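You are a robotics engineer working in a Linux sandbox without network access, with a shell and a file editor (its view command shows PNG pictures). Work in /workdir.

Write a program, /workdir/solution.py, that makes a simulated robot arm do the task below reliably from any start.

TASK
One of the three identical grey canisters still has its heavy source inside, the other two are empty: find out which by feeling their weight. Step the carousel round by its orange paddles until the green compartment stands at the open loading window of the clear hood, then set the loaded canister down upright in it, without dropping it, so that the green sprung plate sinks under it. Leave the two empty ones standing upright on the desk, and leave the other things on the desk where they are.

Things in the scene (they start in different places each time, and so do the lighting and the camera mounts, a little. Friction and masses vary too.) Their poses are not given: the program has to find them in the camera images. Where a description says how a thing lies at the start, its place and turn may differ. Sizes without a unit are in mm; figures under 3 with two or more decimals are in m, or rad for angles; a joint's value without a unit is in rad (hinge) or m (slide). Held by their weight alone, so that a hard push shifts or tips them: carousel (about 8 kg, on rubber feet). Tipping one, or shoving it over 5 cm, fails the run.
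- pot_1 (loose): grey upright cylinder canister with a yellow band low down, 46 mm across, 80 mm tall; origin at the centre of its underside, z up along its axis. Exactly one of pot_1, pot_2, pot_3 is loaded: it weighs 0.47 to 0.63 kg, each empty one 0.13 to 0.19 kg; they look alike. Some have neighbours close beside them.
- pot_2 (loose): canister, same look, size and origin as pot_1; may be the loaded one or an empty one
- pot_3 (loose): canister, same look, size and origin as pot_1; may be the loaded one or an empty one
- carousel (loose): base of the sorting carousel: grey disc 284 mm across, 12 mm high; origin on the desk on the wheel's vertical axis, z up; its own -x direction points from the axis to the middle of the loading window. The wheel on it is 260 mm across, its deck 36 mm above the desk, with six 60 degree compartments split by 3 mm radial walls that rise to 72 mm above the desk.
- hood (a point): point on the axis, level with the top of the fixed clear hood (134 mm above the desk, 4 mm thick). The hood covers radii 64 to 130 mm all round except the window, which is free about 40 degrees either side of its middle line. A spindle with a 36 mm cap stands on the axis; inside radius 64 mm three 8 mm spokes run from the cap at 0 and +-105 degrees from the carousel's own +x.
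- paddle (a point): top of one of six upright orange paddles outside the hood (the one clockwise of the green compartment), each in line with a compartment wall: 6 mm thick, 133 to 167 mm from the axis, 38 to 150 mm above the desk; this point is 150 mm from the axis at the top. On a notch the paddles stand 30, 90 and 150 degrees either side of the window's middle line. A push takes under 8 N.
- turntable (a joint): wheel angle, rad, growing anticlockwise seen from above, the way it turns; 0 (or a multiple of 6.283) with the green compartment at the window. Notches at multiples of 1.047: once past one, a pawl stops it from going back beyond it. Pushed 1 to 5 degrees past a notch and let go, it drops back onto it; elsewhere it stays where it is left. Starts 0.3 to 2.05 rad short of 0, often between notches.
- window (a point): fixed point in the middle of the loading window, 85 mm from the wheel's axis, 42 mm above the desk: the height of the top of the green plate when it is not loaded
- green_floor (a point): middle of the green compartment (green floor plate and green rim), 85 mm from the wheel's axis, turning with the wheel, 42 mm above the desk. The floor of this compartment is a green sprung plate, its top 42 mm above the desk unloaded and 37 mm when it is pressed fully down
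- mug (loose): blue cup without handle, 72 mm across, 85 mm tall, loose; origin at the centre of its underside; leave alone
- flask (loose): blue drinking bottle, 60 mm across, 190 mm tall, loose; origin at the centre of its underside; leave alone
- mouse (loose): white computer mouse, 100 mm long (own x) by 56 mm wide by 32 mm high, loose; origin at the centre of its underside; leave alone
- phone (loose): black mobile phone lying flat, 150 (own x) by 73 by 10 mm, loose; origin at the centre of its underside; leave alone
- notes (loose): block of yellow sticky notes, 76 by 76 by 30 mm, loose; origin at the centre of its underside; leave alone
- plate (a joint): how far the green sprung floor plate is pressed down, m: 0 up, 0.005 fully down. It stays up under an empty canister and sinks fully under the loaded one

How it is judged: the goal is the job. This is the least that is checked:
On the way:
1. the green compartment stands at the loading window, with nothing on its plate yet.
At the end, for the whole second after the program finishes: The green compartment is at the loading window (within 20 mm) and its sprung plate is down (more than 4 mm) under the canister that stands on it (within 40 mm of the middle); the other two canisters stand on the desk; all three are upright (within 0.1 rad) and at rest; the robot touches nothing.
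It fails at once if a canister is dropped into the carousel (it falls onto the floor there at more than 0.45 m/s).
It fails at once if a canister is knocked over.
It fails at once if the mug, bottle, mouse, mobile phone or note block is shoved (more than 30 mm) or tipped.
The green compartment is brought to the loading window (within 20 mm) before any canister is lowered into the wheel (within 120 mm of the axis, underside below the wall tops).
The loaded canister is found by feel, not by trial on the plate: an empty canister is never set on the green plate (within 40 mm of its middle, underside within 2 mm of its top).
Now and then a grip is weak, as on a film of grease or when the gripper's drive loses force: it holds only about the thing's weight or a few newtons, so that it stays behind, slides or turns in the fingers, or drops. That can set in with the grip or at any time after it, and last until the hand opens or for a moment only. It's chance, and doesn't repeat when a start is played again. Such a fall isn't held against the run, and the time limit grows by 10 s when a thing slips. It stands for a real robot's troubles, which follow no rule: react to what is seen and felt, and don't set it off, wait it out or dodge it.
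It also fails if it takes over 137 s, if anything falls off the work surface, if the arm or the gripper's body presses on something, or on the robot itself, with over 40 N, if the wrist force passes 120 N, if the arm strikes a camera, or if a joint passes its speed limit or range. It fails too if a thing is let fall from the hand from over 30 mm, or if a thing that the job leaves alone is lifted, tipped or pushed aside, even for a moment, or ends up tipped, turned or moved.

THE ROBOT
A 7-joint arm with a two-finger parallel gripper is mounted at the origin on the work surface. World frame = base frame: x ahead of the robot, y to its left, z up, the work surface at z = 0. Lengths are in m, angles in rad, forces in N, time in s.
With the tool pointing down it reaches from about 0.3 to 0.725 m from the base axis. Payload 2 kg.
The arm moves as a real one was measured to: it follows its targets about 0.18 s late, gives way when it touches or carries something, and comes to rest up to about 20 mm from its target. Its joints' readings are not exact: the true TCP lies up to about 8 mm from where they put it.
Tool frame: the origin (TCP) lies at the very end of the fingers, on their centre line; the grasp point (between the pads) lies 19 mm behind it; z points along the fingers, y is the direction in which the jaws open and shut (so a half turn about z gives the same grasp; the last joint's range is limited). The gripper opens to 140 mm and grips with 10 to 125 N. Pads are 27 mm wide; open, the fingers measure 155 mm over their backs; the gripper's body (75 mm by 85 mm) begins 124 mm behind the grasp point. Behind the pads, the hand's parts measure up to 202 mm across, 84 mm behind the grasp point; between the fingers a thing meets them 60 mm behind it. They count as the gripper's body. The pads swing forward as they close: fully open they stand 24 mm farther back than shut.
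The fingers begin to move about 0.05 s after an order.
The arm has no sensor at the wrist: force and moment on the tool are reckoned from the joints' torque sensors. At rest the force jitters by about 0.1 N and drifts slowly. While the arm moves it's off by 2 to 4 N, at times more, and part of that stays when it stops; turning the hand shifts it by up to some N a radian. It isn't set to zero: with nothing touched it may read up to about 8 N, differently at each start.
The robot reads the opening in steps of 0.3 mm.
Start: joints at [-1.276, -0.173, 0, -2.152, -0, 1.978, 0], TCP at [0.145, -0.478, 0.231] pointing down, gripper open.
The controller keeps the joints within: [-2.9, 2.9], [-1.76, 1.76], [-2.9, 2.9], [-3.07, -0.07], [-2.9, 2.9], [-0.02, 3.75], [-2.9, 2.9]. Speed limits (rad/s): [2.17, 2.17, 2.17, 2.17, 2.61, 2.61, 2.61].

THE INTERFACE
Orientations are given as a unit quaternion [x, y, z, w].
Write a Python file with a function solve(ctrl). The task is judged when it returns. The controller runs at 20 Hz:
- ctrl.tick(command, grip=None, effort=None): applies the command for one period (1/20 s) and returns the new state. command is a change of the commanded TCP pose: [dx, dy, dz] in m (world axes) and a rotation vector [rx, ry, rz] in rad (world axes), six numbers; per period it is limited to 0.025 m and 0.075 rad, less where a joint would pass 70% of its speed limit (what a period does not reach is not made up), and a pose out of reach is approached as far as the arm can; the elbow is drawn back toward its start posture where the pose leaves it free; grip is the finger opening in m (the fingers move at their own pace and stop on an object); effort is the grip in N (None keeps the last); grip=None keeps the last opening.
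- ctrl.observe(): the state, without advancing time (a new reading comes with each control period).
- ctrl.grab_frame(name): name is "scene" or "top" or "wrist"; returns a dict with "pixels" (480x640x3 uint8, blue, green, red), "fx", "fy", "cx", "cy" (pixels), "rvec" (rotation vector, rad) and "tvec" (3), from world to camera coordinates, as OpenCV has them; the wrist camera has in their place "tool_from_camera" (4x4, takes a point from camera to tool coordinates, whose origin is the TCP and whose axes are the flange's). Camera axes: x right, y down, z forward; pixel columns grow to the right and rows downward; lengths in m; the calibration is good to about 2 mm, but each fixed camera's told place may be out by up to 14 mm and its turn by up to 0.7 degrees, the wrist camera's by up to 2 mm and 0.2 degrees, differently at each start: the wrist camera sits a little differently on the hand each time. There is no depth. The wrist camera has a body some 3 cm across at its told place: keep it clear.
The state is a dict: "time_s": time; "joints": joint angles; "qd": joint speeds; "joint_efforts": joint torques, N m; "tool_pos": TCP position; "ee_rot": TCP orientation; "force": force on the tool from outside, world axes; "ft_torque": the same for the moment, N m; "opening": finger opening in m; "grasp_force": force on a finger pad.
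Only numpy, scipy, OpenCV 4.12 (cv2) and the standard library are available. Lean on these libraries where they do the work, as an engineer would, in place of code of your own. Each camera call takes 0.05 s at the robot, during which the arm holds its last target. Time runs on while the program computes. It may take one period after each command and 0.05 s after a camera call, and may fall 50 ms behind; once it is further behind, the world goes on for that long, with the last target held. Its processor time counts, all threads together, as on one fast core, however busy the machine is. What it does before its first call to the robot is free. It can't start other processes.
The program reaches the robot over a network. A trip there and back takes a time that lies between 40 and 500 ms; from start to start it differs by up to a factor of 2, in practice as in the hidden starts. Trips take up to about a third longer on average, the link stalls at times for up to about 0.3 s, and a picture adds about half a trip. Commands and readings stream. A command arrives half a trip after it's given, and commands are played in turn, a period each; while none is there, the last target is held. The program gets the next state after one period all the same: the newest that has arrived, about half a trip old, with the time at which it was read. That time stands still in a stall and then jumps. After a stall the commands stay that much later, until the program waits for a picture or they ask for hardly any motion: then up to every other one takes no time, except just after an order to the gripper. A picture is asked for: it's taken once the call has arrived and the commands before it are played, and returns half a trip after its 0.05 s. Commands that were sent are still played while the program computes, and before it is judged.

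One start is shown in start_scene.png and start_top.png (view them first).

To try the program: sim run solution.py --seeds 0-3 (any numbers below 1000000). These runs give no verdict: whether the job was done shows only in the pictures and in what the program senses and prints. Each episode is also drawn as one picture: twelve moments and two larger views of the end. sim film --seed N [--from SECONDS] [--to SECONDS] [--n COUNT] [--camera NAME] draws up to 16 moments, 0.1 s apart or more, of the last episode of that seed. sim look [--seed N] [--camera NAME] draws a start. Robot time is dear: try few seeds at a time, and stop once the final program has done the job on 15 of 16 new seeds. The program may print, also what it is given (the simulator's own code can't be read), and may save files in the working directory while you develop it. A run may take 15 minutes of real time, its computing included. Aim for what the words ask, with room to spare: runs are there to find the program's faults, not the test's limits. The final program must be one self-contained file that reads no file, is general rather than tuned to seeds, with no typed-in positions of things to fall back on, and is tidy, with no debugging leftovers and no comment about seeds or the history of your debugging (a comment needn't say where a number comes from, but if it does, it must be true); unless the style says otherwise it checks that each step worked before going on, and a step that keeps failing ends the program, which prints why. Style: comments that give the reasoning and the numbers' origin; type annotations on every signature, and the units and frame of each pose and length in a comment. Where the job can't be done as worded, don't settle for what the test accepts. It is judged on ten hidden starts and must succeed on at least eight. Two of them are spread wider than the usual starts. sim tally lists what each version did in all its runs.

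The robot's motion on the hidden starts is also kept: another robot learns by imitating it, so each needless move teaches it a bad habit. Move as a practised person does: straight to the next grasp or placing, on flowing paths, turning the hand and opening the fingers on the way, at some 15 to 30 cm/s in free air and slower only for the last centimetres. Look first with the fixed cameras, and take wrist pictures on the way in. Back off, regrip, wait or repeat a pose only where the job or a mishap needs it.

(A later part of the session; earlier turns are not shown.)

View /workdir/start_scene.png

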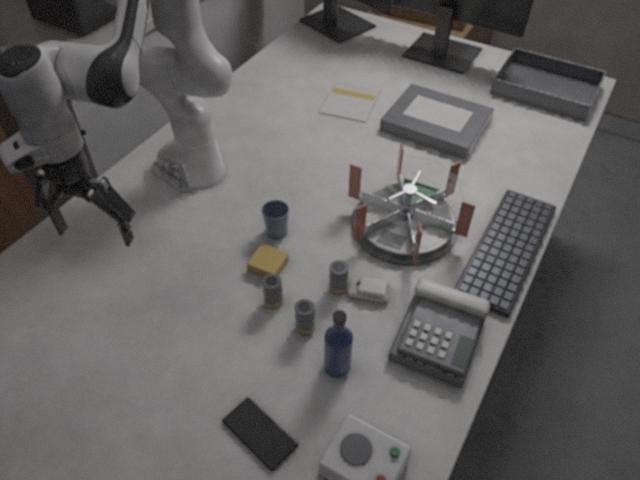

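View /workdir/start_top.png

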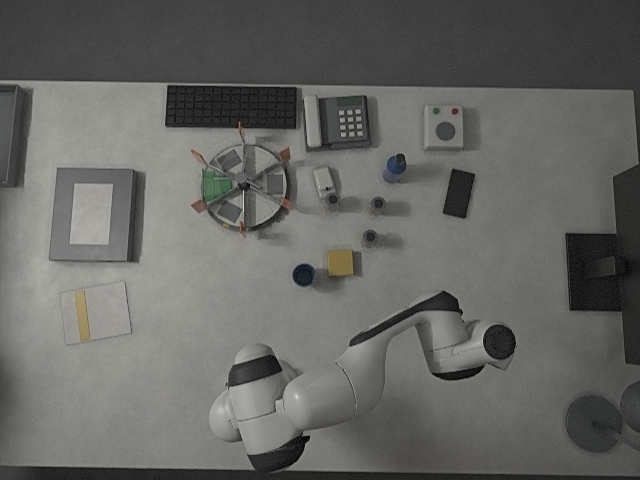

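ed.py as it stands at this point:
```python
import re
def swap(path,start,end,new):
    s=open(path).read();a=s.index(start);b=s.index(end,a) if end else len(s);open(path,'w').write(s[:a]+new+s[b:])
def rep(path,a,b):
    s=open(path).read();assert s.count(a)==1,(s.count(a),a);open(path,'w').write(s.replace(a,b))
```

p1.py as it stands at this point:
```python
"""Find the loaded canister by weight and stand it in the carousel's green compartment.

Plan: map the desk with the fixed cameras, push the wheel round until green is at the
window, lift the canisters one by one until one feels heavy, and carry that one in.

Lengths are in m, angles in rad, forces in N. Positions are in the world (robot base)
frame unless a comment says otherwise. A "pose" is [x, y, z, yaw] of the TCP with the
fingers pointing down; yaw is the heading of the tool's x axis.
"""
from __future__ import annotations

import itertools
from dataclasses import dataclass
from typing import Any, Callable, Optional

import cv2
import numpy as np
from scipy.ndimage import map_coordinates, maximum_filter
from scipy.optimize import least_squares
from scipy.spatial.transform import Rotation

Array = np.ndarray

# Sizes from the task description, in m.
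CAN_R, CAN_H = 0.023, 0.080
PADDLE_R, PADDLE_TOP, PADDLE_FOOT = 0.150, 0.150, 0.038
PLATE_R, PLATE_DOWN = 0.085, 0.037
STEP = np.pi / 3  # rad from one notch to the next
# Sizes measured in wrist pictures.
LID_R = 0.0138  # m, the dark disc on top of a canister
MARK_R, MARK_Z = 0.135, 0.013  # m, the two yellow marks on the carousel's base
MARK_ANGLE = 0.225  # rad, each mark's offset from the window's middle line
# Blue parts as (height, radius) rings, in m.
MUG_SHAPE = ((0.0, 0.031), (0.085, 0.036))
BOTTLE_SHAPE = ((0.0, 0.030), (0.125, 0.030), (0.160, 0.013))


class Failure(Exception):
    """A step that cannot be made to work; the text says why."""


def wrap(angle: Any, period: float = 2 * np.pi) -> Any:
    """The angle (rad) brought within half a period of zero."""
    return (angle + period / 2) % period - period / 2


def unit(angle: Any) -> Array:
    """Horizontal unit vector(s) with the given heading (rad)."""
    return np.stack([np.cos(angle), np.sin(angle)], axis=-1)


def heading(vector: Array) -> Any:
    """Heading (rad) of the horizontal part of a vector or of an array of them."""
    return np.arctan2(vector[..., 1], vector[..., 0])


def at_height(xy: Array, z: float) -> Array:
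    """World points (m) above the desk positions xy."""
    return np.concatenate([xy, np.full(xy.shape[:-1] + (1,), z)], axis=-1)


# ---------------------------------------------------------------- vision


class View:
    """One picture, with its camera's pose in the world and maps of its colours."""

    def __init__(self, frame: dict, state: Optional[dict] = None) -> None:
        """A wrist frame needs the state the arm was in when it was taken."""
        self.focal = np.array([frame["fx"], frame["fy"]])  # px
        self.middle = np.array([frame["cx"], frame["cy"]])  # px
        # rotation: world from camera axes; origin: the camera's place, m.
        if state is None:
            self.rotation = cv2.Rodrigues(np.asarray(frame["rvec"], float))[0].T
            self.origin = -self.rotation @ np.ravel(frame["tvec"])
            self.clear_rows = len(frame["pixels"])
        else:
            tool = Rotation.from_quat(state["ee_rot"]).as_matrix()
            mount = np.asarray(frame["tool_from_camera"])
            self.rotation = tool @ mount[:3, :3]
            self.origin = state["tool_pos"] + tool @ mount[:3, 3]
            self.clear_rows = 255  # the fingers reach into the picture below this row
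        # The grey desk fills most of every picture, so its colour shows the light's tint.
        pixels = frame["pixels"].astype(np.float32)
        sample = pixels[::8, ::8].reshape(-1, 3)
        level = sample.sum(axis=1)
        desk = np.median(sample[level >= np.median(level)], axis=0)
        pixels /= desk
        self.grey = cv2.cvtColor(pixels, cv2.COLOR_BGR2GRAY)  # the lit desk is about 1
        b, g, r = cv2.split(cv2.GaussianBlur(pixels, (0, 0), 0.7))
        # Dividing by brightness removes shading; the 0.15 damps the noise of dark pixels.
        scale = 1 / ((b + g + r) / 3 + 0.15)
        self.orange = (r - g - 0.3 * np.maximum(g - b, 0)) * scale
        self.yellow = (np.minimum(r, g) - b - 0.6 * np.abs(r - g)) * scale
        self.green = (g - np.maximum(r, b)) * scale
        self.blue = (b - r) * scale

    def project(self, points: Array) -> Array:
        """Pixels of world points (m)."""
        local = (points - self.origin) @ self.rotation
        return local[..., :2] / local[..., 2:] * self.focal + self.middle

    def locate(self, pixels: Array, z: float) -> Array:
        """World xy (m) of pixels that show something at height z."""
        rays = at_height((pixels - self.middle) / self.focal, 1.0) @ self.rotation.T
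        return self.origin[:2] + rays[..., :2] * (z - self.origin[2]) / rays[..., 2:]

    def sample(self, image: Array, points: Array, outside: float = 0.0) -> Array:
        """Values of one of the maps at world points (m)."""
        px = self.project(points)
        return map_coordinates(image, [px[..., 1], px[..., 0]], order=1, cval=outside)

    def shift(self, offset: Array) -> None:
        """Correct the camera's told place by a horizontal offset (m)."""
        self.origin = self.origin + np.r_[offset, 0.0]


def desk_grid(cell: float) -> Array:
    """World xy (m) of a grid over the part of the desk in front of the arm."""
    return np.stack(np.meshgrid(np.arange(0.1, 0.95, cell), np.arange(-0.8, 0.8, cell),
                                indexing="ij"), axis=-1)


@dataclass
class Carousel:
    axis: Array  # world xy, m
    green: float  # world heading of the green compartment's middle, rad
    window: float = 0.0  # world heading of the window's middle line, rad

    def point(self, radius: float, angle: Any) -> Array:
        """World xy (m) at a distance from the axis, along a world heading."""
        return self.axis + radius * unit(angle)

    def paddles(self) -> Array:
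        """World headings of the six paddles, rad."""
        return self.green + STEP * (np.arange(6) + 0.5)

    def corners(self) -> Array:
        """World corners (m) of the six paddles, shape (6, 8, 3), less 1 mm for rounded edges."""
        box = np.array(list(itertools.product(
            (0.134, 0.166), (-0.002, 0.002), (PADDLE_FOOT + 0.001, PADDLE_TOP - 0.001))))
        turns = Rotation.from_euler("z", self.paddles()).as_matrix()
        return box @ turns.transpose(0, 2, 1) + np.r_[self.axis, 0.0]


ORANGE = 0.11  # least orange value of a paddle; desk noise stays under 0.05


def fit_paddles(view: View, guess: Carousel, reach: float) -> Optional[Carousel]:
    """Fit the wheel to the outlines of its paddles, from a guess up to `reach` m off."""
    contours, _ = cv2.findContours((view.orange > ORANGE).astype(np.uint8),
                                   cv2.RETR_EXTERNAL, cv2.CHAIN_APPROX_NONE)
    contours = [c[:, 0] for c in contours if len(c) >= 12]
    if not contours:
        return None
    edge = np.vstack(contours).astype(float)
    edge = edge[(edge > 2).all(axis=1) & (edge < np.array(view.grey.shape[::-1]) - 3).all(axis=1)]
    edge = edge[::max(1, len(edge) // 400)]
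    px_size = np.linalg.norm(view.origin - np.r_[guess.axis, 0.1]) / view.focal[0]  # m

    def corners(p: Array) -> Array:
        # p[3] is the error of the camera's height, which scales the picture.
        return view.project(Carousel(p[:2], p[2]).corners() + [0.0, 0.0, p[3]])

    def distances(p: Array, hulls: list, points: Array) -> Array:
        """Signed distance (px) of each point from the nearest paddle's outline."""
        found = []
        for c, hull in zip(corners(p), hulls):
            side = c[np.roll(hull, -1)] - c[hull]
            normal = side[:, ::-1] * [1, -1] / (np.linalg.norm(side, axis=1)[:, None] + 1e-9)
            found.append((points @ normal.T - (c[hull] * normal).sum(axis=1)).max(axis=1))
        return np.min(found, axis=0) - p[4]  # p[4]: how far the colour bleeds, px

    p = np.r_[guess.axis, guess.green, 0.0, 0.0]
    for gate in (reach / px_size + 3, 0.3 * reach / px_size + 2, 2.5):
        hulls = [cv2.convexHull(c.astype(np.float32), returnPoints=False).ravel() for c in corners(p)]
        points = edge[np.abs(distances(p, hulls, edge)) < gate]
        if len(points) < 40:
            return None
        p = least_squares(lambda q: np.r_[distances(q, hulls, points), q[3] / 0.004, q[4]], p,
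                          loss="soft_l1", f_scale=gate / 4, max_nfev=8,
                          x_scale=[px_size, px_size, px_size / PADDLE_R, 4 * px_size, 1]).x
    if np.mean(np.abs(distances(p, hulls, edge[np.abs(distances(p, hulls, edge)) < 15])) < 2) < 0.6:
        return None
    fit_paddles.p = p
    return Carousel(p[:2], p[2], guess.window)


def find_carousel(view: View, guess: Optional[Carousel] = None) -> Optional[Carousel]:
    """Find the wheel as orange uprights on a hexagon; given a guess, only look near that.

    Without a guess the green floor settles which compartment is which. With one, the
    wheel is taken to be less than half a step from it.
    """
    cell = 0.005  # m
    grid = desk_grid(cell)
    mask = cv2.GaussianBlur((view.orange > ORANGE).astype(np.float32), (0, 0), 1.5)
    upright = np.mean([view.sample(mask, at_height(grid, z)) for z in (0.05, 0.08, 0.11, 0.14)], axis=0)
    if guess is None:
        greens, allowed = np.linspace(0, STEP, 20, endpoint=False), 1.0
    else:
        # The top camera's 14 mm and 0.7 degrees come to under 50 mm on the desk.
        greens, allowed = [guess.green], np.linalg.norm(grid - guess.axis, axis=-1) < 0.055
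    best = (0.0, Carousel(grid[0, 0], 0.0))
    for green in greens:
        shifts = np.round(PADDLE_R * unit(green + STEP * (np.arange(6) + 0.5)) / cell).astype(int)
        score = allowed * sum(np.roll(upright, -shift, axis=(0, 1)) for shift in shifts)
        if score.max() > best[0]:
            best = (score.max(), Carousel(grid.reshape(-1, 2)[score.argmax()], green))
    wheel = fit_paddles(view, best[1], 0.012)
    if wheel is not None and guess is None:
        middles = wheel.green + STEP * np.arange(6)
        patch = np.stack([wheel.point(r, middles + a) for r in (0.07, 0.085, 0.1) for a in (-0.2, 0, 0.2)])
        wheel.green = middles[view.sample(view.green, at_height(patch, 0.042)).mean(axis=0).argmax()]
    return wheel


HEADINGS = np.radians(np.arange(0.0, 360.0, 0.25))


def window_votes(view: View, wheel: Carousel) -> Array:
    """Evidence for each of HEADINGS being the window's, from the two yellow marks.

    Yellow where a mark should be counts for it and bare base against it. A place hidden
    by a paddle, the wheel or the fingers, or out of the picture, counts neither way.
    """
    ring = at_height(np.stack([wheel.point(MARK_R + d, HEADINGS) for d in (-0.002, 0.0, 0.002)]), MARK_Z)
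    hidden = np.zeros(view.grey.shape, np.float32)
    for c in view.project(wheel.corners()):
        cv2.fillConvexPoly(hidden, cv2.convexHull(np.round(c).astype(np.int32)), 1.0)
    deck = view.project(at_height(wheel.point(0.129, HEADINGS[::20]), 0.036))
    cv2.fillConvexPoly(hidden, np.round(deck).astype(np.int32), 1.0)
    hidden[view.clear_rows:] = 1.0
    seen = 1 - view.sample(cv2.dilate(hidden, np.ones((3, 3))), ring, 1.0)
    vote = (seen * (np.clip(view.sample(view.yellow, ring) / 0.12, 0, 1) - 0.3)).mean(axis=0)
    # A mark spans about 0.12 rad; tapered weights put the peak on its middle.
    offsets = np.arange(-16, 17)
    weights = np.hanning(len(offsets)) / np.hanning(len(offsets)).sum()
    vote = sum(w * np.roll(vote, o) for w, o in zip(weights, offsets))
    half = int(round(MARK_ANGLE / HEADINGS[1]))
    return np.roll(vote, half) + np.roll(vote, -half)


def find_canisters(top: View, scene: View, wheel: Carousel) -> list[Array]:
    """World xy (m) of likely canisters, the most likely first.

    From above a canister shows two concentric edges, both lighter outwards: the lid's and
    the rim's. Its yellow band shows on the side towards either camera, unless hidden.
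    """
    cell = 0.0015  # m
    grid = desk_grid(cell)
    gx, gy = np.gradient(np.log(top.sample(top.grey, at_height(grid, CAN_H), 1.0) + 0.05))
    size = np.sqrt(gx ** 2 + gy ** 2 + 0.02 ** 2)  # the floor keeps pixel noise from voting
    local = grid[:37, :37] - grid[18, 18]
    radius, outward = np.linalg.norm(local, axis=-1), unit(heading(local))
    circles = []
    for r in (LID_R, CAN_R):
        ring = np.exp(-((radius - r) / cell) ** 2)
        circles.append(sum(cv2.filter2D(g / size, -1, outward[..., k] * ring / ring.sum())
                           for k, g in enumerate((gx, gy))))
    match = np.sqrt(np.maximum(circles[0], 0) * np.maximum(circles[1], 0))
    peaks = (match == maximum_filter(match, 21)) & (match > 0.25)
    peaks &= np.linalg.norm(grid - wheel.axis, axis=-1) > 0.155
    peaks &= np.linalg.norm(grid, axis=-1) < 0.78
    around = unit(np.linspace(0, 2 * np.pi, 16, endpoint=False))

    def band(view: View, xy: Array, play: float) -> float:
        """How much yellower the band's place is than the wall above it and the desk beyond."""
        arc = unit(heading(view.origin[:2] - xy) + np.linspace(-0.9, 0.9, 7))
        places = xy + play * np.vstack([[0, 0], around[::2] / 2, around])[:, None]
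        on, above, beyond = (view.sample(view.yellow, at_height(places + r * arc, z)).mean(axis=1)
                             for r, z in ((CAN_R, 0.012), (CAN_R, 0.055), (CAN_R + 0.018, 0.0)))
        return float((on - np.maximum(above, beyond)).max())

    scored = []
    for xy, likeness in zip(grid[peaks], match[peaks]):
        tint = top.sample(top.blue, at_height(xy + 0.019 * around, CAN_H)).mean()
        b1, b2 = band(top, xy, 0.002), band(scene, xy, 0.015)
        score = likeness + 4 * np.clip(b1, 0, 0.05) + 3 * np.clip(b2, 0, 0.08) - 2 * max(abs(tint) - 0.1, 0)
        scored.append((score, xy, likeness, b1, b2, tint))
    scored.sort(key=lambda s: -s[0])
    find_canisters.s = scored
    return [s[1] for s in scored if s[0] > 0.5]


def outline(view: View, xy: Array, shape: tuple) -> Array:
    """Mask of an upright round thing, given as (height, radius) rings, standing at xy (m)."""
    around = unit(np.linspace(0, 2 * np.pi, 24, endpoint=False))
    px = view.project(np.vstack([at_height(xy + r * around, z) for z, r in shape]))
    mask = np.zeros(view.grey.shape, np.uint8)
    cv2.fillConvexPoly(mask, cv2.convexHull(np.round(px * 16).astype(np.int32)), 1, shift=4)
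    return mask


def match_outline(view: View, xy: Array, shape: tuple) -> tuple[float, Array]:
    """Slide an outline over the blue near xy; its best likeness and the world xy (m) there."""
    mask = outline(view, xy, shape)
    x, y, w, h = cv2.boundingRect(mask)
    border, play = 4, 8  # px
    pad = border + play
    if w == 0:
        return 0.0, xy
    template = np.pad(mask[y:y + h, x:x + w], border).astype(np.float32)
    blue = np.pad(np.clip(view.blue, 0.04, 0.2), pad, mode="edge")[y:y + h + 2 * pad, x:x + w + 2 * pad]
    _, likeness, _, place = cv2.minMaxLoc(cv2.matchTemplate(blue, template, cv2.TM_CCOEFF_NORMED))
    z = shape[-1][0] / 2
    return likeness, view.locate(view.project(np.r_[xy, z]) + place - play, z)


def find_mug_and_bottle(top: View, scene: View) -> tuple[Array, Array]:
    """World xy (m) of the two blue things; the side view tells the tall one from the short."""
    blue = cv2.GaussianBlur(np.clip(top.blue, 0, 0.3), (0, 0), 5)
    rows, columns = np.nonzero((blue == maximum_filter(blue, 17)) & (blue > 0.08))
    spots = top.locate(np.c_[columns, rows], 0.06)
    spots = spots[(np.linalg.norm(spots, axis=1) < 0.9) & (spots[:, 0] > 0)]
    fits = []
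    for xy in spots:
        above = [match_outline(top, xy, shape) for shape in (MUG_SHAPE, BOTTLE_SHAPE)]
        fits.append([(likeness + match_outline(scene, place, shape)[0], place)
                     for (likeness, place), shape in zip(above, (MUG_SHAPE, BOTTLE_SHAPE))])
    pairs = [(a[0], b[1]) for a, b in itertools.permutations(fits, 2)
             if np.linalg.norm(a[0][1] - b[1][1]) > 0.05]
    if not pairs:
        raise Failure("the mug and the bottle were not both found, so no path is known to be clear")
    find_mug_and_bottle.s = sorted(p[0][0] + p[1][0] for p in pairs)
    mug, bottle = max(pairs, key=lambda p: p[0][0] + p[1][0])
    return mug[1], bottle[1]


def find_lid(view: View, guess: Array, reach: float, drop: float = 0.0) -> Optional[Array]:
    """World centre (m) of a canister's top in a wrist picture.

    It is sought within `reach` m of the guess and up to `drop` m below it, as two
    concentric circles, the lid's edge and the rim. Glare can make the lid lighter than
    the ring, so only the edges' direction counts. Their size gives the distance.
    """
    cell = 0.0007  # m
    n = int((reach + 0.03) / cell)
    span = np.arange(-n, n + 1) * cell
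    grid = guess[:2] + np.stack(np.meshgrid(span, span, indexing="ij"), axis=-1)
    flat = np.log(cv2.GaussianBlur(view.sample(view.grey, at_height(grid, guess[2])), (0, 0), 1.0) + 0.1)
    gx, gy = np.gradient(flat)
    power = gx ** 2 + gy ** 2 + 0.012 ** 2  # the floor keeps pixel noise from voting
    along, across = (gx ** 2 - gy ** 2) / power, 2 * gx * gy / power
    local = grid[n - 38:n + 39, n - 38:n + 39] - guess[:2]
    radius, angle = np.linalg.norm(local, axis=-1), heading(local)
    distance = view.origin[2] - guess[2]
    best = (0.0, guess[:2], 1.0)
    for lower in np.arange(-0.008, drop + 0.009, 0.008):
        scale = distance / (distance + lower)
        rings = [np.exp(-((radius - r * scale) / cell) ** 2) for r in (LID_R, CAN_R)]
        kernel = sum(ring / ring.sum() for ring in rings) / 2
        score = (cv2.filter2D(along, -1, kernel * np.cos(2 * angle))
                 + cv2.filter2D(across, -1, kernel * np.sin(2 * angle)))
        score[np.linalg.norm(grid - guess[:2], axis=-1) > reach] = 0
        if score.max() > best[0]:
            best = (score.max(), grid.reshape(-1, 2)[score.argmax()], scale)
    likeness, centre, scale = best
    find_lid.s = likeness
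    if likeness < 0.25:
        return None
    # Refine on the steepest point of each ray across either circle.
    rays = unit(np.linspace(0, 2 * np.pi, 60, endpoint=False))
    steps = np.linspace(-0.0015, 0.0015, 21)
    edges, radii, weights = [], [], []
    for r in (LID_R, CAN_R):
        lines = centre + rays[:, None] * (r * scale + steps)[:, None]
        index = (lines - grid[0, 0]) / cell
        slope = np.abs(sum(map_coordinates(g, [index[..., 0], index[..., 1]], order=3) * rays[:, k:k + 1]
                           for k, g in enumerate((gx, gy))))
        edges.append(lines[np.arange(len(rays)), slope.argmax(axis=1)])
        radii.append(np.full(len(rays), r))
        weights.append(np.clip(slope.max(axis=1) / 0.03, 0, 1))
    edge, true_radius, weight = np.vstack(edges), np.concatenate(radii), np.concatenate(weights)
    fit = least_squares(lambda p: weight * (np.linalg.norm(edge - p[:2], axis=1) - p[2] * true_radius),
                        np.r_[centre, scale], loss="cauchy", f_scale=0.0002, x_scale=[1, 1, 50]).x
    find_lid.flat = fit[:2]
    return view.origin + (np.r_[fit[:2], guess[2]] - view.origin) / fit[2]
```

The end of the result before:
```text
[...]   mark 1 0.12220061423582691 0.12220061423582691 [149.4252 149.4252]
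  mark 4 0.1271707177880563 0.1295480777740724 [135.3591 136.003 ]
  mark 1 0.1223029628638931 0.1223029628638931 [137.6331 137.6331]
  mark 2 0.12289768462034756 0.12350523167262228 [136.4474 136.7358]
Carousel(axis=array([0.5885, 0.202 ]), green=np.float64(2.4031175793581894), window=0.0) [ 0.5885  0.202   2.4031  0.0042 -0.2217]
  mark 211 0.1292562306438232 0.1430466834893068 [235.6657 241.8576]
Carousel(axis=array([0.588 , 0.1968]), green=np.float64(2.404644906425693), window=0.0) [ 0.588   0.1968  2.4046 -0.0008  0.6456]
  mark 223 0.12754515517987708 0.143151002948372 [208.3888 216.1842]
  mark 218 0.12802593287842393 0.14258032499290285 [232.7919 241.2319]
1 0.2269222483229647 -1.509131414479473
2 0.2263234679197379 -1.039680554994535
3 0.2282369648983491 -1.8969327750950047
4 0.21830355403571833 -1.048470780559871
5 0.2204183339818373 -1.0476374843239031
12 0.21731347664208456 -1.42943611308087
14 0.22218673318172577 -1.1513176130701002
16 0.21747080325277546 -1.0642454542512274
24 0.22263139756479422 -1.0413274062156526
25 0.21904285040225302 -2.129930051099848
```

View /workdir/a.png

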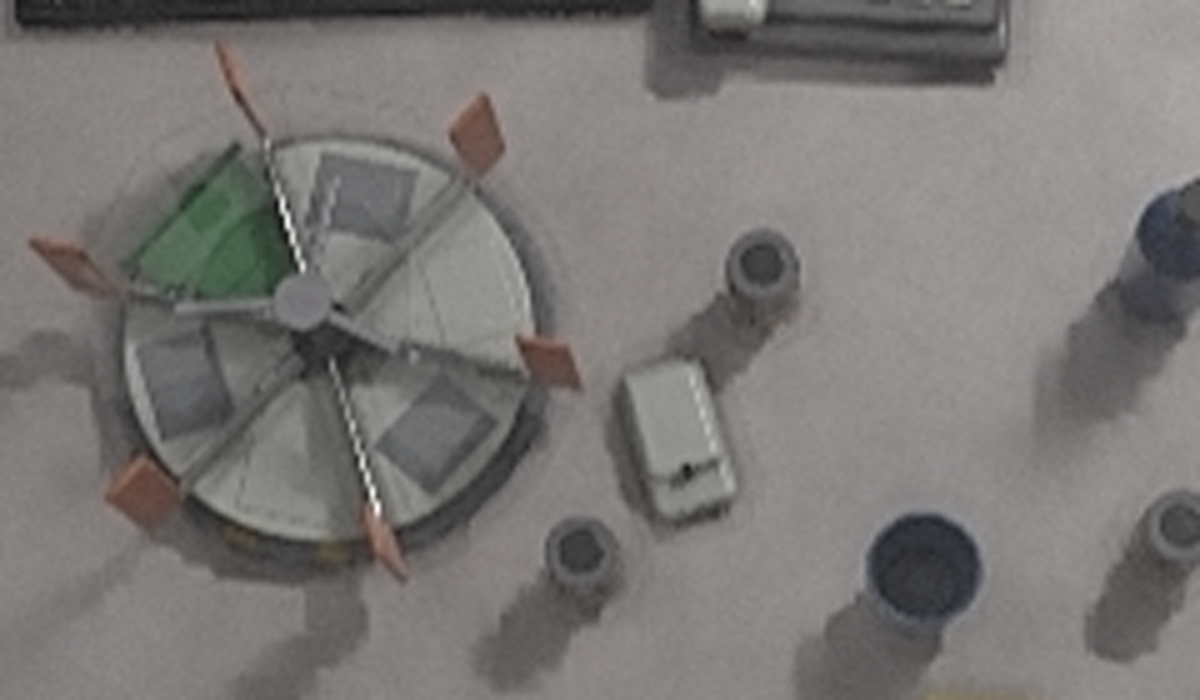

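```bash
cd /workdir; sed -i 's/MARK_ANGLE = 0.225/MARK_ANGLE = 0.22/' p1.py; cat > p2.py <<'E'


# ---------------------------------------------------------------- paths

GRIP_Z = 0.046  # m, TCP above a canister's underside: over the mouse, the notes and the walls
OPEN = 0.074  # m, 14 mm of play on each side of a canister
YAW_LEVER = 0.22  # m of path that a turn of 1 rad counts as; keeps the wrist under 1.3 rad/s
MARGIN = 0.03  # m, clearance beyond which an obstacle no longer matters


def clearance(poses: Array, opening: float, loaded: bool, posts: Array) -> Array:
    """Gap (m) between the hand and the nearest post, for each pose.

    Posts are upright cylinders, rows of [x, y, radius, height] in m. The hand is a stack
    of boxes, rows of [underside above the TCP, half x, half y] in the tool frame, in m:
    pads, linkage (31 mm outside the opening, as at 202 against 140), body, camera and wrist.
    """
    boxes = [(0.0, 0.014, opening / 2 + 0.009), (0.05, 0.02, max(opening / 2 + 0.033, 0.068)),
             (0.14, 0.04, 0.045), (0.2, 0.09, 0.06)]
    if loaded:
        boxes.append((-GRIP_Z - 0.015, CAN_R, CAN_R))  # 15 mm spare in case it slides
    low, half_x, half_y = np.array(boxes).T[:, :, None, None]
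    dx, dy = (posts[:, k] - poses[:, k, None] for k in range(2))
    c, s = np.cos(poses[:, 3, None]), np.sin(poses[:, 3, None])
    side = np.hypot(np.maximum(np.abs(c * dx + s * dy) - half_x, 0),
                    np.maximum(np.abs(c * dy - s * dx) - half_y, 0)) - posts[:, 2]
    over = poses[:, 2, None] + low - posts[:, 3]
    gap = np.where((side > 0) & (over > 0), np.hypot(side, over), np.maximum(side, over))
    return gap.min(axis=(0, 2))


def lengths(path: Array) -> Array:
    """Distance (m) along a path of poses, turning included."""
    return np.r_[0.0, np.cumsum(np.linalg.norm(np.diff(path, axis=0) * [1, 1, 1, YAW_LEVER], axis=1))]


def resample(path: Array, at: Array) -> Array:
    """The poses at the given distances (m) along a path."""
    along = lengths(path)
    return np.column_stack([np.interp(at, along, column) for column in path.T])


def rounded(corners: list, blend: float = 0.07) -> Array:
    """A path through poses, each inner corner cut by a curve up to `blend` m long each way."""
    points = np.array(corners, float)
    points = points[np.r_[True, np.diff(lengths(points)) > 1e-5]]
    legs = np.diff(lengths(points))
    t = np.linspace(0, 1, 13)[:, None]
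    path = [points[:1]]
    for i in range(1, len(points) - 1):
        # The first and the last leg have one corner only, so it may use most of them.
        before = min(blend / legs[i - 1], 0.9 if i == 1 else 0.5)
        after = min(blend / legs[i], 0.9 if i == len(points) - 2 else 0.5)
        path.append(points[i] + (1 - t) ** 2 * before * (points[i - 1] - points[i])
                    + t ** 2 * after * (points[i + 1] - points[i]))
    return np.vstack(path + [points[-1:]])


def route(start: Array, goal: Array, opening: float, loaded: bool, posts: Array,
          floor: float, drop: float = 0.03) -> Array:
    """The shortest of a family of arcs (up, across, down) that keeps clear of the posts.

    It crosses with the TCP at least `floor` m up and comes down the last `drop` m.
    """
    across = goal[:2] - start[:2]
    sideways = unit(heading(across) + np.pi / 2)
    lowest = max(floor, goal[2] + drop)
    vias = [(0.5, 0.0)] + list(itertools.product((0.25, 0.5, 0.75), (-0.14, -0.08, -0.04, 0.04, 0.08, 0.14)))
    options = []
    for z, (share, offset) in itertools.product(np.arange(lowest, max(lowest + 0.01, 0.28), 0.03), vias):
        rise = np.r_[start[:2], max(z, start[2]), start[3]]
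        fall = np.r_[goal[:2], z, goal[3]]
        via = rise + share * (fall - rise) + np.r_[offset * sideways, 0, 0]
        corners = [start, rise, via, fall, goal] if offset else [start, rise, fall, goal]
        options.append((lengths(np.array(corners))[-1], corners))
    # What is tight at either end anyway is not held against a route.
    ends = np.minimum(clearance(np.array([start, goal]), opening, loaded, posts) - 0.002, MARGIN)
    best, best_cost = np.array([start, goal]), np.inf
    for length, corners in sorted(options, key=lambda option: option[0]):
        if length > best_cost:
            break
        path = rounded(corners)
        at = np.linspace(0, lengths(path)[-1], 60)
        poses = resample(path, at)
        from_ends = np.linalg.norm(poses[:, None, :2] - [start[:2], goal[:2]], axis=2)
        wanted = np.minimum((ends + 0.5 * from_ends).min(axis=1), MARGIN)
        lack = (wanted - clearance(poses, opening, loaded, posts)).max()
        reach = np.linalg.norm(poses[:, :2], axis=1)
        stretch = max(min(0.31, reach[0], reach[-1]) - reach.min(), reach.max() - max(0.7, reach[0], reach[-1]))
        cost = length + 20 * max(lack, 0) + 10 * max(stretch, 0)
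        if cost < best_cost:
            best, best_cost = path, cost
    return best


# ---------------------------------------------------------------- arm

DT = 0.05  # s, one control period
LAG = 0.18  # s, how late the arm follows
SPEED, ACCELERATION = 0.27, 0.7  # m/s and m/s^2 in free air
# Joint friction leaves the hand off its target, to one side after rising and to the other
# after sinking. Measured half-differences: outwards (m), upwards (m), pitch (rad).
STICTION = (0.004, -0.0033, 0.012)
BUMP = 18.0  # N; well above the 4 N error in motion and the 8 N a paddle takes


def timed(path: Array, speed: float, slow_start: float, slow_end: float) -> Array:
    """One pose per period along a path, at 5 cm/s over its first and last so many m."""
    total = lengths(path)[-1]
    at = np.linspace(0, total, max(int(total / 0.002), 4))
    step = max(at[1], 1e-6)
    poses = resample(path, at)
    bend = np.linalg.norm(np.gradient(np.gradient(poses[:, :3], step, axis=0), step, axis=0), axis=1)
    limit = np.minimum(speed, np.sqrt(ACCELERATION / (np.convolve(bend, np.ones(3) / 3, "same") + 1e-6)))
    limit = np.where((at < slow_start) | (at > total - slow_end), np.minimum(limit, 0.05), limit)
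    limit[[0, -1]] = 0.0
    # No faster anywhere than allows braking to every other point's limit.
    v = np.sqrt((limit ** 2 + 2 * ACCELERATION * np.abs(at[:, None] - at)).min(axis=1))
    times = np.r_[0.0, np.cumsum(2 * step / (v[1:] + v[:-1]))]
    progress = np.interp(np.arange(-1, times[-1] / DT + 3) * DT, times, at)
    return resample(path, np.convolve(progress, np.ones(3) / 3, "valid"))


class Arm:
    """Follows paths of poses, and trims out the arm's sag and friction as it goes."""

    def __init__(self, ctrl: Any) -> None:
        self.ctrl = ctrl
        self.state = ctrl.observe()
        self.goal = self.pose()  # the pose asked for just now
        self.sent = self.goal.copy()  # the sum of all commands, as a pose
        self.sent_turn = Rotation.from_euler("z", self.goal[3])
        self.error = np.zeros(4)  # estimate of where the arm rests, less its target
        self.trim = np.zeros(4)  # the same, smoothed, as taken off the commands
        self.rising = 0.0  # 1 after moving up, -1 after moving down
        self.expected = [self.goal.copy()]  # where a merely late arm would be, per period
        self.delay = 8  # periods for a network round trip; timed at each picture
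        self.forces = [self.state["force"]]  # N, per period

    def pose(self) -> Array:
        """The latest reading as a pose, its yaw within half a turn of the arm's heading."""
        position = self.state["tool_pos"]
        yaw = heading(Rotation.from_quat(self.state["ee_rot"]).apply([1, 0, 0]))
        return np.r_[position, heading(position) + wrap(yaw - heading(position))]

    def tick(self, goal: Array, grip: Optional[float] = None, adapt: bool = True) -> None:
        """One period towards a pose. Adapting must be off while the hand rests on something."""
        self.rising = float(np.clip(self.rising + np.clip((goal[2] - self.goal[2]) / 0.001, -0.7, 0.7), -1, 1))
        self.goal = np.array(goal, float)
        self.trim += 0.35 * (self.error - self.trim)
        outward = unit(heading(goal))
        target = self.goal - self.trim
        sent = target - self.rising * np.r_[STICTION[0] * outward, STICTION[1], 0.0]
        turn = (Rotation.from_rotvec(self.rising * STICTION[2] * np.array([-outward[1], outward[0], 0.0]))
                * Rotation.from_euler("z", sent[3]))
        command = np.r_[(sent - self.sent)[:3], (turn * self.sent_turn.inv()).as_rotvec()]
        self.sent, self.sent_turn = sent, turn
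        self.state = self.ctrl.tick(command, grip, None if grip is None else 50.0)
        self.forces.append(self.state["force"])
        self.expected.append(self.expected[-1] + (target - self.expected[-1]) * DT / (LAG + DT))
        if adapt:
            # The reading is a round trip old, give or take a stall. Comparing it with the
            # nearest pose expected about then keeps that doubt out of the estimate.
            then = np.array(self.expected[-self.delay - 8:][:11])
            then = resample(then, np.linspace(0, lengths(then)[-1], 120))
            miss = self.pose() - self.error - then
            miss = miss[np.linalg.norm(miss * [1, 1, 1, YAW_LEVER], axis=1).argmin()]
            limit = np.array([0.03, 0.03, 0.03, 0.06])
            self.error = np.clip(self.error + 0.15 * np.clip(miss, -limit / 5, limit / 5), -limit, limit)

    def hold(self, periods: int, grip: Optional[float] = None, adapt: bool = False) -> None:
        for _ in range(periods):
            self.tick(self.goal, grip, adapt)

    def catch_up(self) -> None:
        """Hold until the readings show the end of the last move."""
        self.hold(self.delay + 4)
        for _ in range(12):
            if np.abs(self.state["qd"][[1, 3, 5]]).max() < 0.02:
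                break
            self.hold(1)

    def force(self, periods: int = 3) -> Array:
        """Mean force (N, world axes) over the last readings."""
        return np.mean(self.forces[-periods:], axis=0)

    def follow(self, path: Array, grip: Optional[float] = None, speed: float = SPEED,
               slow_start: float = 0.0, slow_end: float = 0.0, adapt: bool = True,
               stop: Optional[Callable[[], bool]] = None) -> bool:
        """Run along a path (see `timed`); False if `stop` or a bump cut it short."""
        before = self.force()
        for goal in timed(path, speed, slow_start, slow_end):
            self.tick(goal, grip, adapt)
            if np.linalg.norm(self.force(2) - before) > BUMP:
                # The commands have run ahead of the hand: take them back to where it is.
                self.retrace(self.pose())
                return False
            if stop is not None and stop():
                return False
        return True

    def retrace(self, pose: Array) -> None:
        """Take the target back to a pose as fast as the controller allows."""
        path = np.array([self.goal, pose])
        periods = int(lengths(path)[-1] / 0.014) + 1
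        for goal in np.linspace(path[0], path[1], periods + 1)[1:]:
            self.tick(goal, adapt=False)

    def picture(self, name: str, adapt: bool = False) -> View:
        """A picture; for the wrist camera the arm's lag is let run out first."""
        if name == "wrist":
            self.hold(6, adapt=adapt)
        asked = self.state["time_s"]
        frame = self.ctrl.grab_frame(name)
        self.state = self.ctrl.observe()
        self.forces.append(self.state["force"])
        # The call takes one and a half round trips and a period; a stall only lengthens it.
        trip = (self.state["time_s"] - asked - DT) / 1.5
        self.delay = int(np.clip(round(trip / DT), 1, self.delay + 2))
        self.expected = [self.goal - self.trim]
        if adapt:
            self.error = self.pose() - self.expected[0]
        return View(frame, self.state if name == "wrist" else None)


# ---------------------------------------------------------------- the job

PUSH_R, PUSH_Z = 0.159, 0.122  # m: fingers 15 mm outside the hood, 28 mm down the paddle
PUSH_BACK = 0.010  # m from the TCP to the middle of the pushed paddle: finger 7, paddle 3
PAST_NOTCH = np.radians(2.7)  # within the 1 to 5 degrees from which the wheel drops back
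ON_NOTCH = np.radians(2.5)  # 4 mm at the plate
HEAVY = 3.2  # N, midway between the heaviest empty (1.9) and the lightest loaded (4.6)
LIFT = 0.018  # m; clear of the desk, yet harmless if the grip fails
TRIES = 3


@dataclass
class Canister:
    xy: Array  # world, m
    weights: list  # N, one for each time it was lifted


class Job:
    def __init__(self, ctrl: Any) -> None:
        """Map the desk with the fixed cameras."""
        self.arm = Arm(ctrl)
        self.top, scene = self.arm.picture("top"), self.arm.picture("scene")
        wheel, from_side = find_carousel(self.top), find_carousel(scene)
        if wheel is None:
            raise Failure("the carousel was not found in the top picture")
        if from_side is not None:
            scene.shift(wheel.axis - from_side.axis)
        self.wheel = wheel
        self.votes = 0.5 * window_votes(self.top, wheel)  # half weight: the marks are 5 px long
        wheel.window = HEADINGS[self.votes.argmax()]
        self.mug, self.bottle = find_mug_and_bottle(self.top, scene)
        found = [Canister(xy, []) for xy in find_canisters(self.top, scene, wheel)
                 if min(np.linalg.norm(xy - self.mug), np.linalg.norm(xy - self.bottle)) > 0.05]
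        self.canisters, self.spares = found[:3], found[3:]

    def shift_map(self, offset: Array) -> None:
        """Move what the top camera placed by its error (m), as the wrist camera shows it."""
        self.top.shift(offset)
        self.mug, self.bottle = self.mug + offset, self.bottle + offset
        for canister in self.canisters + self.spares:
            if not canister.weights:
                canister.xy = canister.xy + offset

    def posts(self, but: Optional[Canister] = None) -> Array:
        """The tall things on the desk as cylinders: rows of world [x, y, radius, height], m."""
        wheel = self.wheel
        rows = [(self.bottle, 0.030, 0.15), (self.bottle, 0.016, 0.19), (self.mug, 0.036, 0.085),
                (wheel.axis, 0.13, 0.072), (wheel.axis, 0.018, 0.142)]
        rows += [(c.xy, CAN_R, CAN_H) for c in self.canisters if c is not but]
        rows += [(wheel.point(r, a), 0.009, PADDLE_TOP) for r in (0.142, 0.158) for a in wheel.paddles()]
        rows += [(wheel.point(0.097, wheel.window + a), 0.033, 0.134)
                 for a in np.radians(np.linspace(60, 300, 11))]
        return np.array([[*xy, radius, height] for xy, radius, height in rows])

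    def travel(self, path: Array, grip: Optional[float] = None, **how: Any) -> None:
        """Follow a path on which nothing should be met."""
        if not self.arm.follow(path, grip, **how):
            raise Failure("the hand met something unseen on its way")

    # ------------------------------------------------------------ turning the wheel

    def turn_left(self) -> float:
        """Turn (rad) that brings green to the window; the pawl allows going back under a step."""
        return float((self.wheel.window - self.wheel.green + 0.9) % (2 * np.pi) - 0.9)

    def push_pose(self, angle: float, z: float = PUSH_Z) -> Array:
        """Pose on the paddles' circle at a world heading, the backs of the fingers along it."""
        return np.r_[self.wheel.point(PUSH_R, angle), z, angle - np.pi]

    def stroke(self, turn: float) -> tuple[float, float]:
        """World headings (rad) at which the fingers begin and end a push of `turn` rad."""
        back = np.sign(turn) * PUSH_BACK / PUSH_R
        best, best_cost = (0.0, 0.0), np.inf
        for paddle in self.wheel.paddles() % (2 * np.pi):
            # Begin 20 mm behind the paddle.
            first, last = paddle - back - np.sign(turn) * 0.02 / PUSH_R, paddle + turn - back
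            poses = np.array([self.push_pose(a) for a in np.linspace(first, last, 12)])
            reach = np.linalg.norm(poses[:, :2], axis=1)
            lack = MARGIN - clearance(poses, 0.0, False, self.posts()[:3]).min()
            twist = np.abs(poses[:, 3] - heading(poses)).max()
            cost = (abs(wrap((first + last) / 2 - self.wheel.window)) + 100 * max(lack, 0)
                    + 50 * max(0.33 - reach.min(), reach.max() - 0.69, 0) + 10 * max(twist - 2.4, 0))
            if cost < best_cost:
                best, best_cost = (first, last), cost
        return best

    def window_view_pose(self, yaw: float, z: float) -> Array:
        """Pose with the camera, which rides 67 mm behind the TCP, over the window's marks."""
        return np.r_[self.wheel.point(0.12, self.wheel.window) + 0.06 * unit(yaw), z, yaw]

    def measure_wheel(self, expected_turn: float, first: bool = False) -> None:
        """Update the wheel and the window from a wrist picture."""
        view = self.arm.picture("wrist", adapt=True)
        guess = Carousel(self.wheel.axis, self.wheel.green + expected_turn)
        seen = find_carousel(view, guess) if first else find_turned_wheel(view, guess)
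        if seen is None:
            raise Failure("the carousel's paddles were not found in the wrist picture")
        if first:
            self.shift_map(seen.axis - guess.axis)
            self.votes = np.roll(self.votes, int(round((seen.green - guess.green) / HEADINGS[1])))
        self.votes = self.votes + window_votes(view, seen)
        seen.window = HEADINGS[self.votes.argmax()]
        self.wheel = seen
        print(f"green is {np.degrees(self.turn_left()):.1f} degrees short of the window")

    def push(self, turn: float) -> None:
        """Push a paddle round with the shut fingers, then rise to look at the window."""
        arm = self.arm
        first, last = self.stroke(turn)
        way = np.sign(turn)
        above = self.push_pose(first, PADDLE_TOP + 0.045)
        arc = [self.push_pose(a) for a in np.linspace(first, last, int(abs(last - first) / 0.1) + 2)]
        path = np.vstack([rounded([arm.goal, above, arc[0]], 0.04)[:-1],
                          rounded([self.push_pose(first, PUSH_Z + 0.015)] + arc, 0.01)])
        self.travel(path, 0.0, speed=0.16, slow_end=0.02)
        # The arm gives way under the push; the trim works that off.
        for period in range(40):
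            arm.hold(1, adapt=True)
            short = way * wrap(last - heading(arm.pose()[:2] - self.wheel.axis)) * PUSH_R
            if short < 0.0015:
                break
        leave = last - way * 0.012 / PUSH_R
        self.travel(rounded([arm.goal, self.push_pose(leave, PUSH_Z + 0.012), self.push_pose(leave, 0.2),
                             self.window_view_pose(leave - np.pi, 0.21)], 0.04))

    def bring_green_to_window(self) -> None:
        arm = self.arm
        yaw = self.stroke(self.turn_left())[0] - np.pi
        # The map may still be 50 mm out, so cross above even the bottle.
        self.travel(rounded([arm.goal, (arm.goal + self.window_view_pose(yaw, 0.3)) / 2,
                             self.window_view_pose(yaw, 0.24)], 0.3), 0.0)
        self.measure_wheel(0.0, first=True)
        for _ in range(TRIES + 1):
            turn = self.turn_left()
            if abs(turn) < ON_NOTCH:
                return
            # Going back, stop short of the pawl: the wheel drops onto the notch by itself.
            self.push(min(turn + PAST_NOTCH, 2.4))
            self.measure_wheel(min(turn, 2.4))
        if abs(self.turn_left()) > 2 * ON_NOTCH:
            raise Failure("the green compartment could not be brought to the window")

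    # ------------------------------------------------------------ weighing

    def grasp_yaw(self, canister: Canister) -> float:
        """Hand heading (rad) with the most room at the canister and the least turning."""
        yaws = heading(canister.xy) + np.radians(np.arange(-130, 131, 5))
        poses = np.c_[np.tile(np.r_[canister.xy, GRIP_Z], (len(yaws), 1)), yaws]
        lack = np.maximum(MARGIN - clearance(poses, OPEN, False, self.posts(canister)), 0)
        # Things not on the map: the share of each finger's landing place that is not bare desk.
        along, beside = unit(yaws)[:, None], unit(yaws + np.pi / 2)[:, None]
        feet = np.concatenate([canister.xy + a * along + b * beside for a in (-0.018, 0, 0.018)
                               for b in (-0.06, -0.05, -0.04, 0.04, 0.05, 0.06)], axis=1)
        grey = self.top.sample(self.top.grey, at_height(feet, 0.04), 1.0)
        clutter = np.clip(np.abs(np.log(grey / np.median(grey) + 0.01)) / 0.6, 0, 1).mean(axis=1)
        turning = np.abs(yaws - self.arm.goal[3]) + 0.4 * np.abs(yaws - wrap(self.wheel.window - np.pi))
        return float(yaws[(200 * lack + 3 * clutter + turning).argmin()])

    def reach_for(self, canister: Canister) -> Optional[Array]:
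        """Bring the open fingers down round a canister; its top's world centre (m), if it is there."""
        arm = self.arm
        posts = self.posts(canister)
        yaw = self.grasp_yaw(canister)
        # Look from as low as the map's remaining error allows beside the bottle.
        heights = np.arange(0.115, 0.225, 0.015)
        looks = np.array([np.r_[canister.xy, z, yaw] for z in heights])
        roomy = clearance(looks, OPEN, False, posts) > 0.018
        look = looks[roomy.argmax() if roomy.any() else -1]
        self.travel(route(arm.goal, look, OPEN, False, self.posts(), floor=0.13), OPEN)
        view = arm.picture("wrist", adapt=True)
        lid = find_lid(view, np.r_[canister.xy, CAN_H], 0.03)
        if lid is None:
            return None
        # The known height places it better than its apparent size does.
        xy = view.locate(view.project(lid), CAN_H)
        self.shift_map(xy - canister.xy)
        canister.xy = xy
        self.travel(rounded([arm.goal, np.r_[xy, CAN_H + 0.012, yaw], np.r_[xy, GRIP_Z, yaw]], 0.02),
                    speed=0.15, slow_end=0.01)
        return np.r_[xy, lid[2]]

    def slid(self, view: View, hand: Array, lid: Array) -> Optional[float]:
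        """How far (m) the canister hangs below `lid`, its top's offset from the hand at the grasp."""
        seen = find_lid(view, hand[:3] + lid, 0.025, drop=0.035)
        self.dbg = None if seen is None else seen - hand[:3] - lid
        return None if seen is None else float(hand[2] + lid[2] - seen[2])

    def holding(self) -> bool:
        return abs(self.arm.state["opening"] - 2 * CAN_R) < 0.006

    def lift(self, canister: Canister, lid: Array) -> Optional[float]:
        """Grip and lift a canister a little; its weight (N), or None if it did not come along."""
        arm = self.arm
        arm.hold(3, adapt=True)
        start = len(arm.forces)
        arm.hold(8, 0.0)
        self.travel(np.array([arm.goal, arm.goal + [0, 0, LIFT, 0]]), speed=0.04, adapt=False)
        # Readings come a round trip late: these are from the last of the way down.
        empty = np.mean(arm.forces[start + arm.delay - 16:start + arm.delay], axis=0)[2]
        arm.catch_up()
        carrying = arm.force(8)[2]
        view = arm.picture("wrist")
        slid = self.slid(view, arm.pose(), lid - np.r_[canister.xy, GRIP_Z])
        weight = empty - carrying - 1.5
        print("  lift", empty, carrying, self.dbg, arm.state["grasp_force"], arm.state["opening"], arm.pose()[:3] - arm.goal[:3])
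        if slid is None or slid > LIFT / 2 or not self.holding():
            return None
        canister.weights.append(weight)
        return weight

    def put_back(self) -> None:
        """Set the lifted canister down where it stood and let go."""
        arm = self.arm
        path = np.array([arm.goal, np.r_[arm.goal[:2], GRIP_Z - 0.002, arm.goal[3]]])
        arm.follow(path, speed=0.05, adapt=False)
        arm.hold(4)
        arm.hold(5, OPEN)

    def pick_loaded(self) -> tuple[Canister, Array]:
        """Lift canisters, nearest first, until one is heavy, and keep hold of that one."""
        for _ in range(9):
            waiting = [c for c in self.canisters if not c.weights]
            if not waiting:
                raise Failure("no canister feels heavy")
            canister = min(waiting, key=lambda c: np.linalg.norm(c.xy - self.arm.goal[:2]))
            lid = self.reach_for(canister)
            if lid is None:
                print("no canister here after all")
                self.canisters = [c for c in self.canisters if c is not canister] + self.spares[:1]
                self.spares = self.spares[1:]
                continue
            weight = self.lift(canister, lid)
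            print("the canister slipped" if weight is None else f"this canister weighs {weight:.1f} N")
            if weight is not None and weight > HEAVY:
                return canister, lid - np.r_[canister.xy, GRIP_Z]
            self.put_back()
        raise Failure("the canisters could not be weighed")

    # ------------------------------------------------------------ loading

    def load(self, canister: Canister, lid: Array) -> None:
        arm = self.arm
        yaw = wrap(self.wheel.green - np.pi)
        over = np.r_[self.wheel.point(PLATE_R - 0.002, self.wheel.green), 0.15, yaw]
        self.travel(route(arm.goal, over, 2 * CAN_R, True, self.posts(canister), floor=0.165, drop=0.015),
                    stop=lambda: not self.holding())
        view = arm.picture("wrist", adapt=True)
        slid = self.slid(view, arm.pose(), lid)
        wheel = fit_paddles(view, self.wheel, 0.008) or self.wheel
        print("  over", self.dbg, wheel.axis - self.wheel.axis, np.degrees(wheel.green - self.wheel.window) % 360, arm.force(), arm.error)
        xy = wheel.point(PLATE_R - 0.002, wheel.green)
        carrying = arm.force(4)[2]
        z = PLATE_DOWN + GRIP_Z - 0.005
        arm.follow(rounded([arm.goal, np.r_[xy, 0.125, yaw], np.r_[xy, z, yaw]], 0.02), speed=0.15, slow_end=0.02, adapt=False)
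        for _ in range(5):
            arm.catch_up()
            print("  down", arm.force()[2] - carrying, arm.pose()[:3] - np.r_[xy, PLATE_DOWN + GRIP_Z])
            if arm.force()[2] - carrying > 4.0:
                break
            arm.follow(np.array([arm.goal, arm.goal - [0, 0, 0.004, 0]]), adapt=False)
        arm.hold(6, 0.066)
        self.travel(np.array([arm.goal, np.r_[xy, 0.165, yaw]]), slow_start=0.005)
        view = arm.picture("wrist")
        seen = find_lid(view, np.r_[xy, PLATE_DOWN + CAN_H], 0.03)
        print("  end", None if seen is None else seen - np.r_[xy, PLATE_DOWN + CAN_H], lid)


def solve(ctrl: Any) -> None:
    try:
        job = Job(ctrl)
        job.bring_green_to_window()
        job.load(*job.pick_loaded())
    except Failure as reason:
        print(f"Stopped: {reason}.")
E
cat > e3.py <<'E'
from ed import *
rep('p1.py','HEADINGS =','''def find_turned_wheel(view: View, guess: Carousel) -> Optional[Carousel]:
    """Find the wheel's angle after a push, its axis being known."""
    greens = guess.green + np.radians(np.arange(-30, 30))
    spots = guess.point(PADDLE_R, greens[:, None] + STEP * (np.arange(6) + 0.5))
    mask = cv2.GaussianBlur((view.orange > ORANGE).astype(np.float32), (0, 0), 3)
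    score = sum(view.sample(mask, at_height(spots, z)).sum(axis=1) for z in (0.05, 0.08, 0.11, 0.14))
    return fit_paddles(view, Carousel(guess.axis, greens[score.argmax()]), 0.01)


HEADINGS =''')
E
python3 e3.py; cat > wrap.py <<'E'


import pickle as _pk, os as _os, traceback as _tb
_solve = solve
class _Rec:
    def __init__(s, c): s.c=c; s.log=[]; s.fr=[]
    def observe(s): return s.c.observe()
    def tick(s, cmd, grip=None, effort=None):
        import sys
        st=s.c.tick(cmd,grip,effort); f=sys._getframe(1); a=f.f_locals['self']; names=[]
        while f: names.append(f.f_code.co_name); f=f.f_back
        s.log.append(dict(st,goal=a.goal.copy(),sent=a.sent.copy(),err=a.error.copy(),grip=grip,delay=a.delay,who=names[:6])); return st
    def grab_frame(s, n):
        f=s.c.grab_frame(n); s.fr.append((n,f,s.c.observe(),len(s.log))); return f
def solve(ctrl):
    np.set_printoptions(precision=4,suppress=True)
    r=_Rec(ctrl)
    try: _solve(r)
    except Exception: print(_tb.format_exc())
    k=f"d/r{len(_os.listdir('d')):03d}_{_os.getpid()}_{int(abs(r.fr[0][1]['tvec'][0])*1e6)}.pkl"; _pk.dump((r.log,r.fr),open(k,'wb')); print(k)
E
cat p1.py p2.py wrap.py > dev.py; sim run dev.py --seeds 1
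```

```text
seed 1: ran (30.76 s, 0.44 s of it while the program computed)
  peaks (forces smoothed over 0.04 s; joint_speed as a share of its limit): {'wrist_N': 11.9, 'joint_speed': 0.33}
  printed:
    green is 86.8 degrees short of the window
    green is 0.4 degrees short of the window
      lift -0.531223704740825 -3.9460698399593332 [0.0021 0.0015 0.0093] 49.68624601437554 0.043974000000000006 [-0.004  -0.0012 -0.0025]
    this canister weighs 1.9 N
      lift -0.7081974115075423 -8.04049494447576 [-0.005  -0.0009  0.0013] 49.39087554928847 0.043625000000000004 [ 0.0027  0.0035 -0.0075]
    this canister weighs 5.8 N
    Stopped: the hand met something unseen on its way.
    d/r002_8778_89112.pkl
seed 1 drawn, picture: /workdir/pics/film_3_1.png
1 run
```

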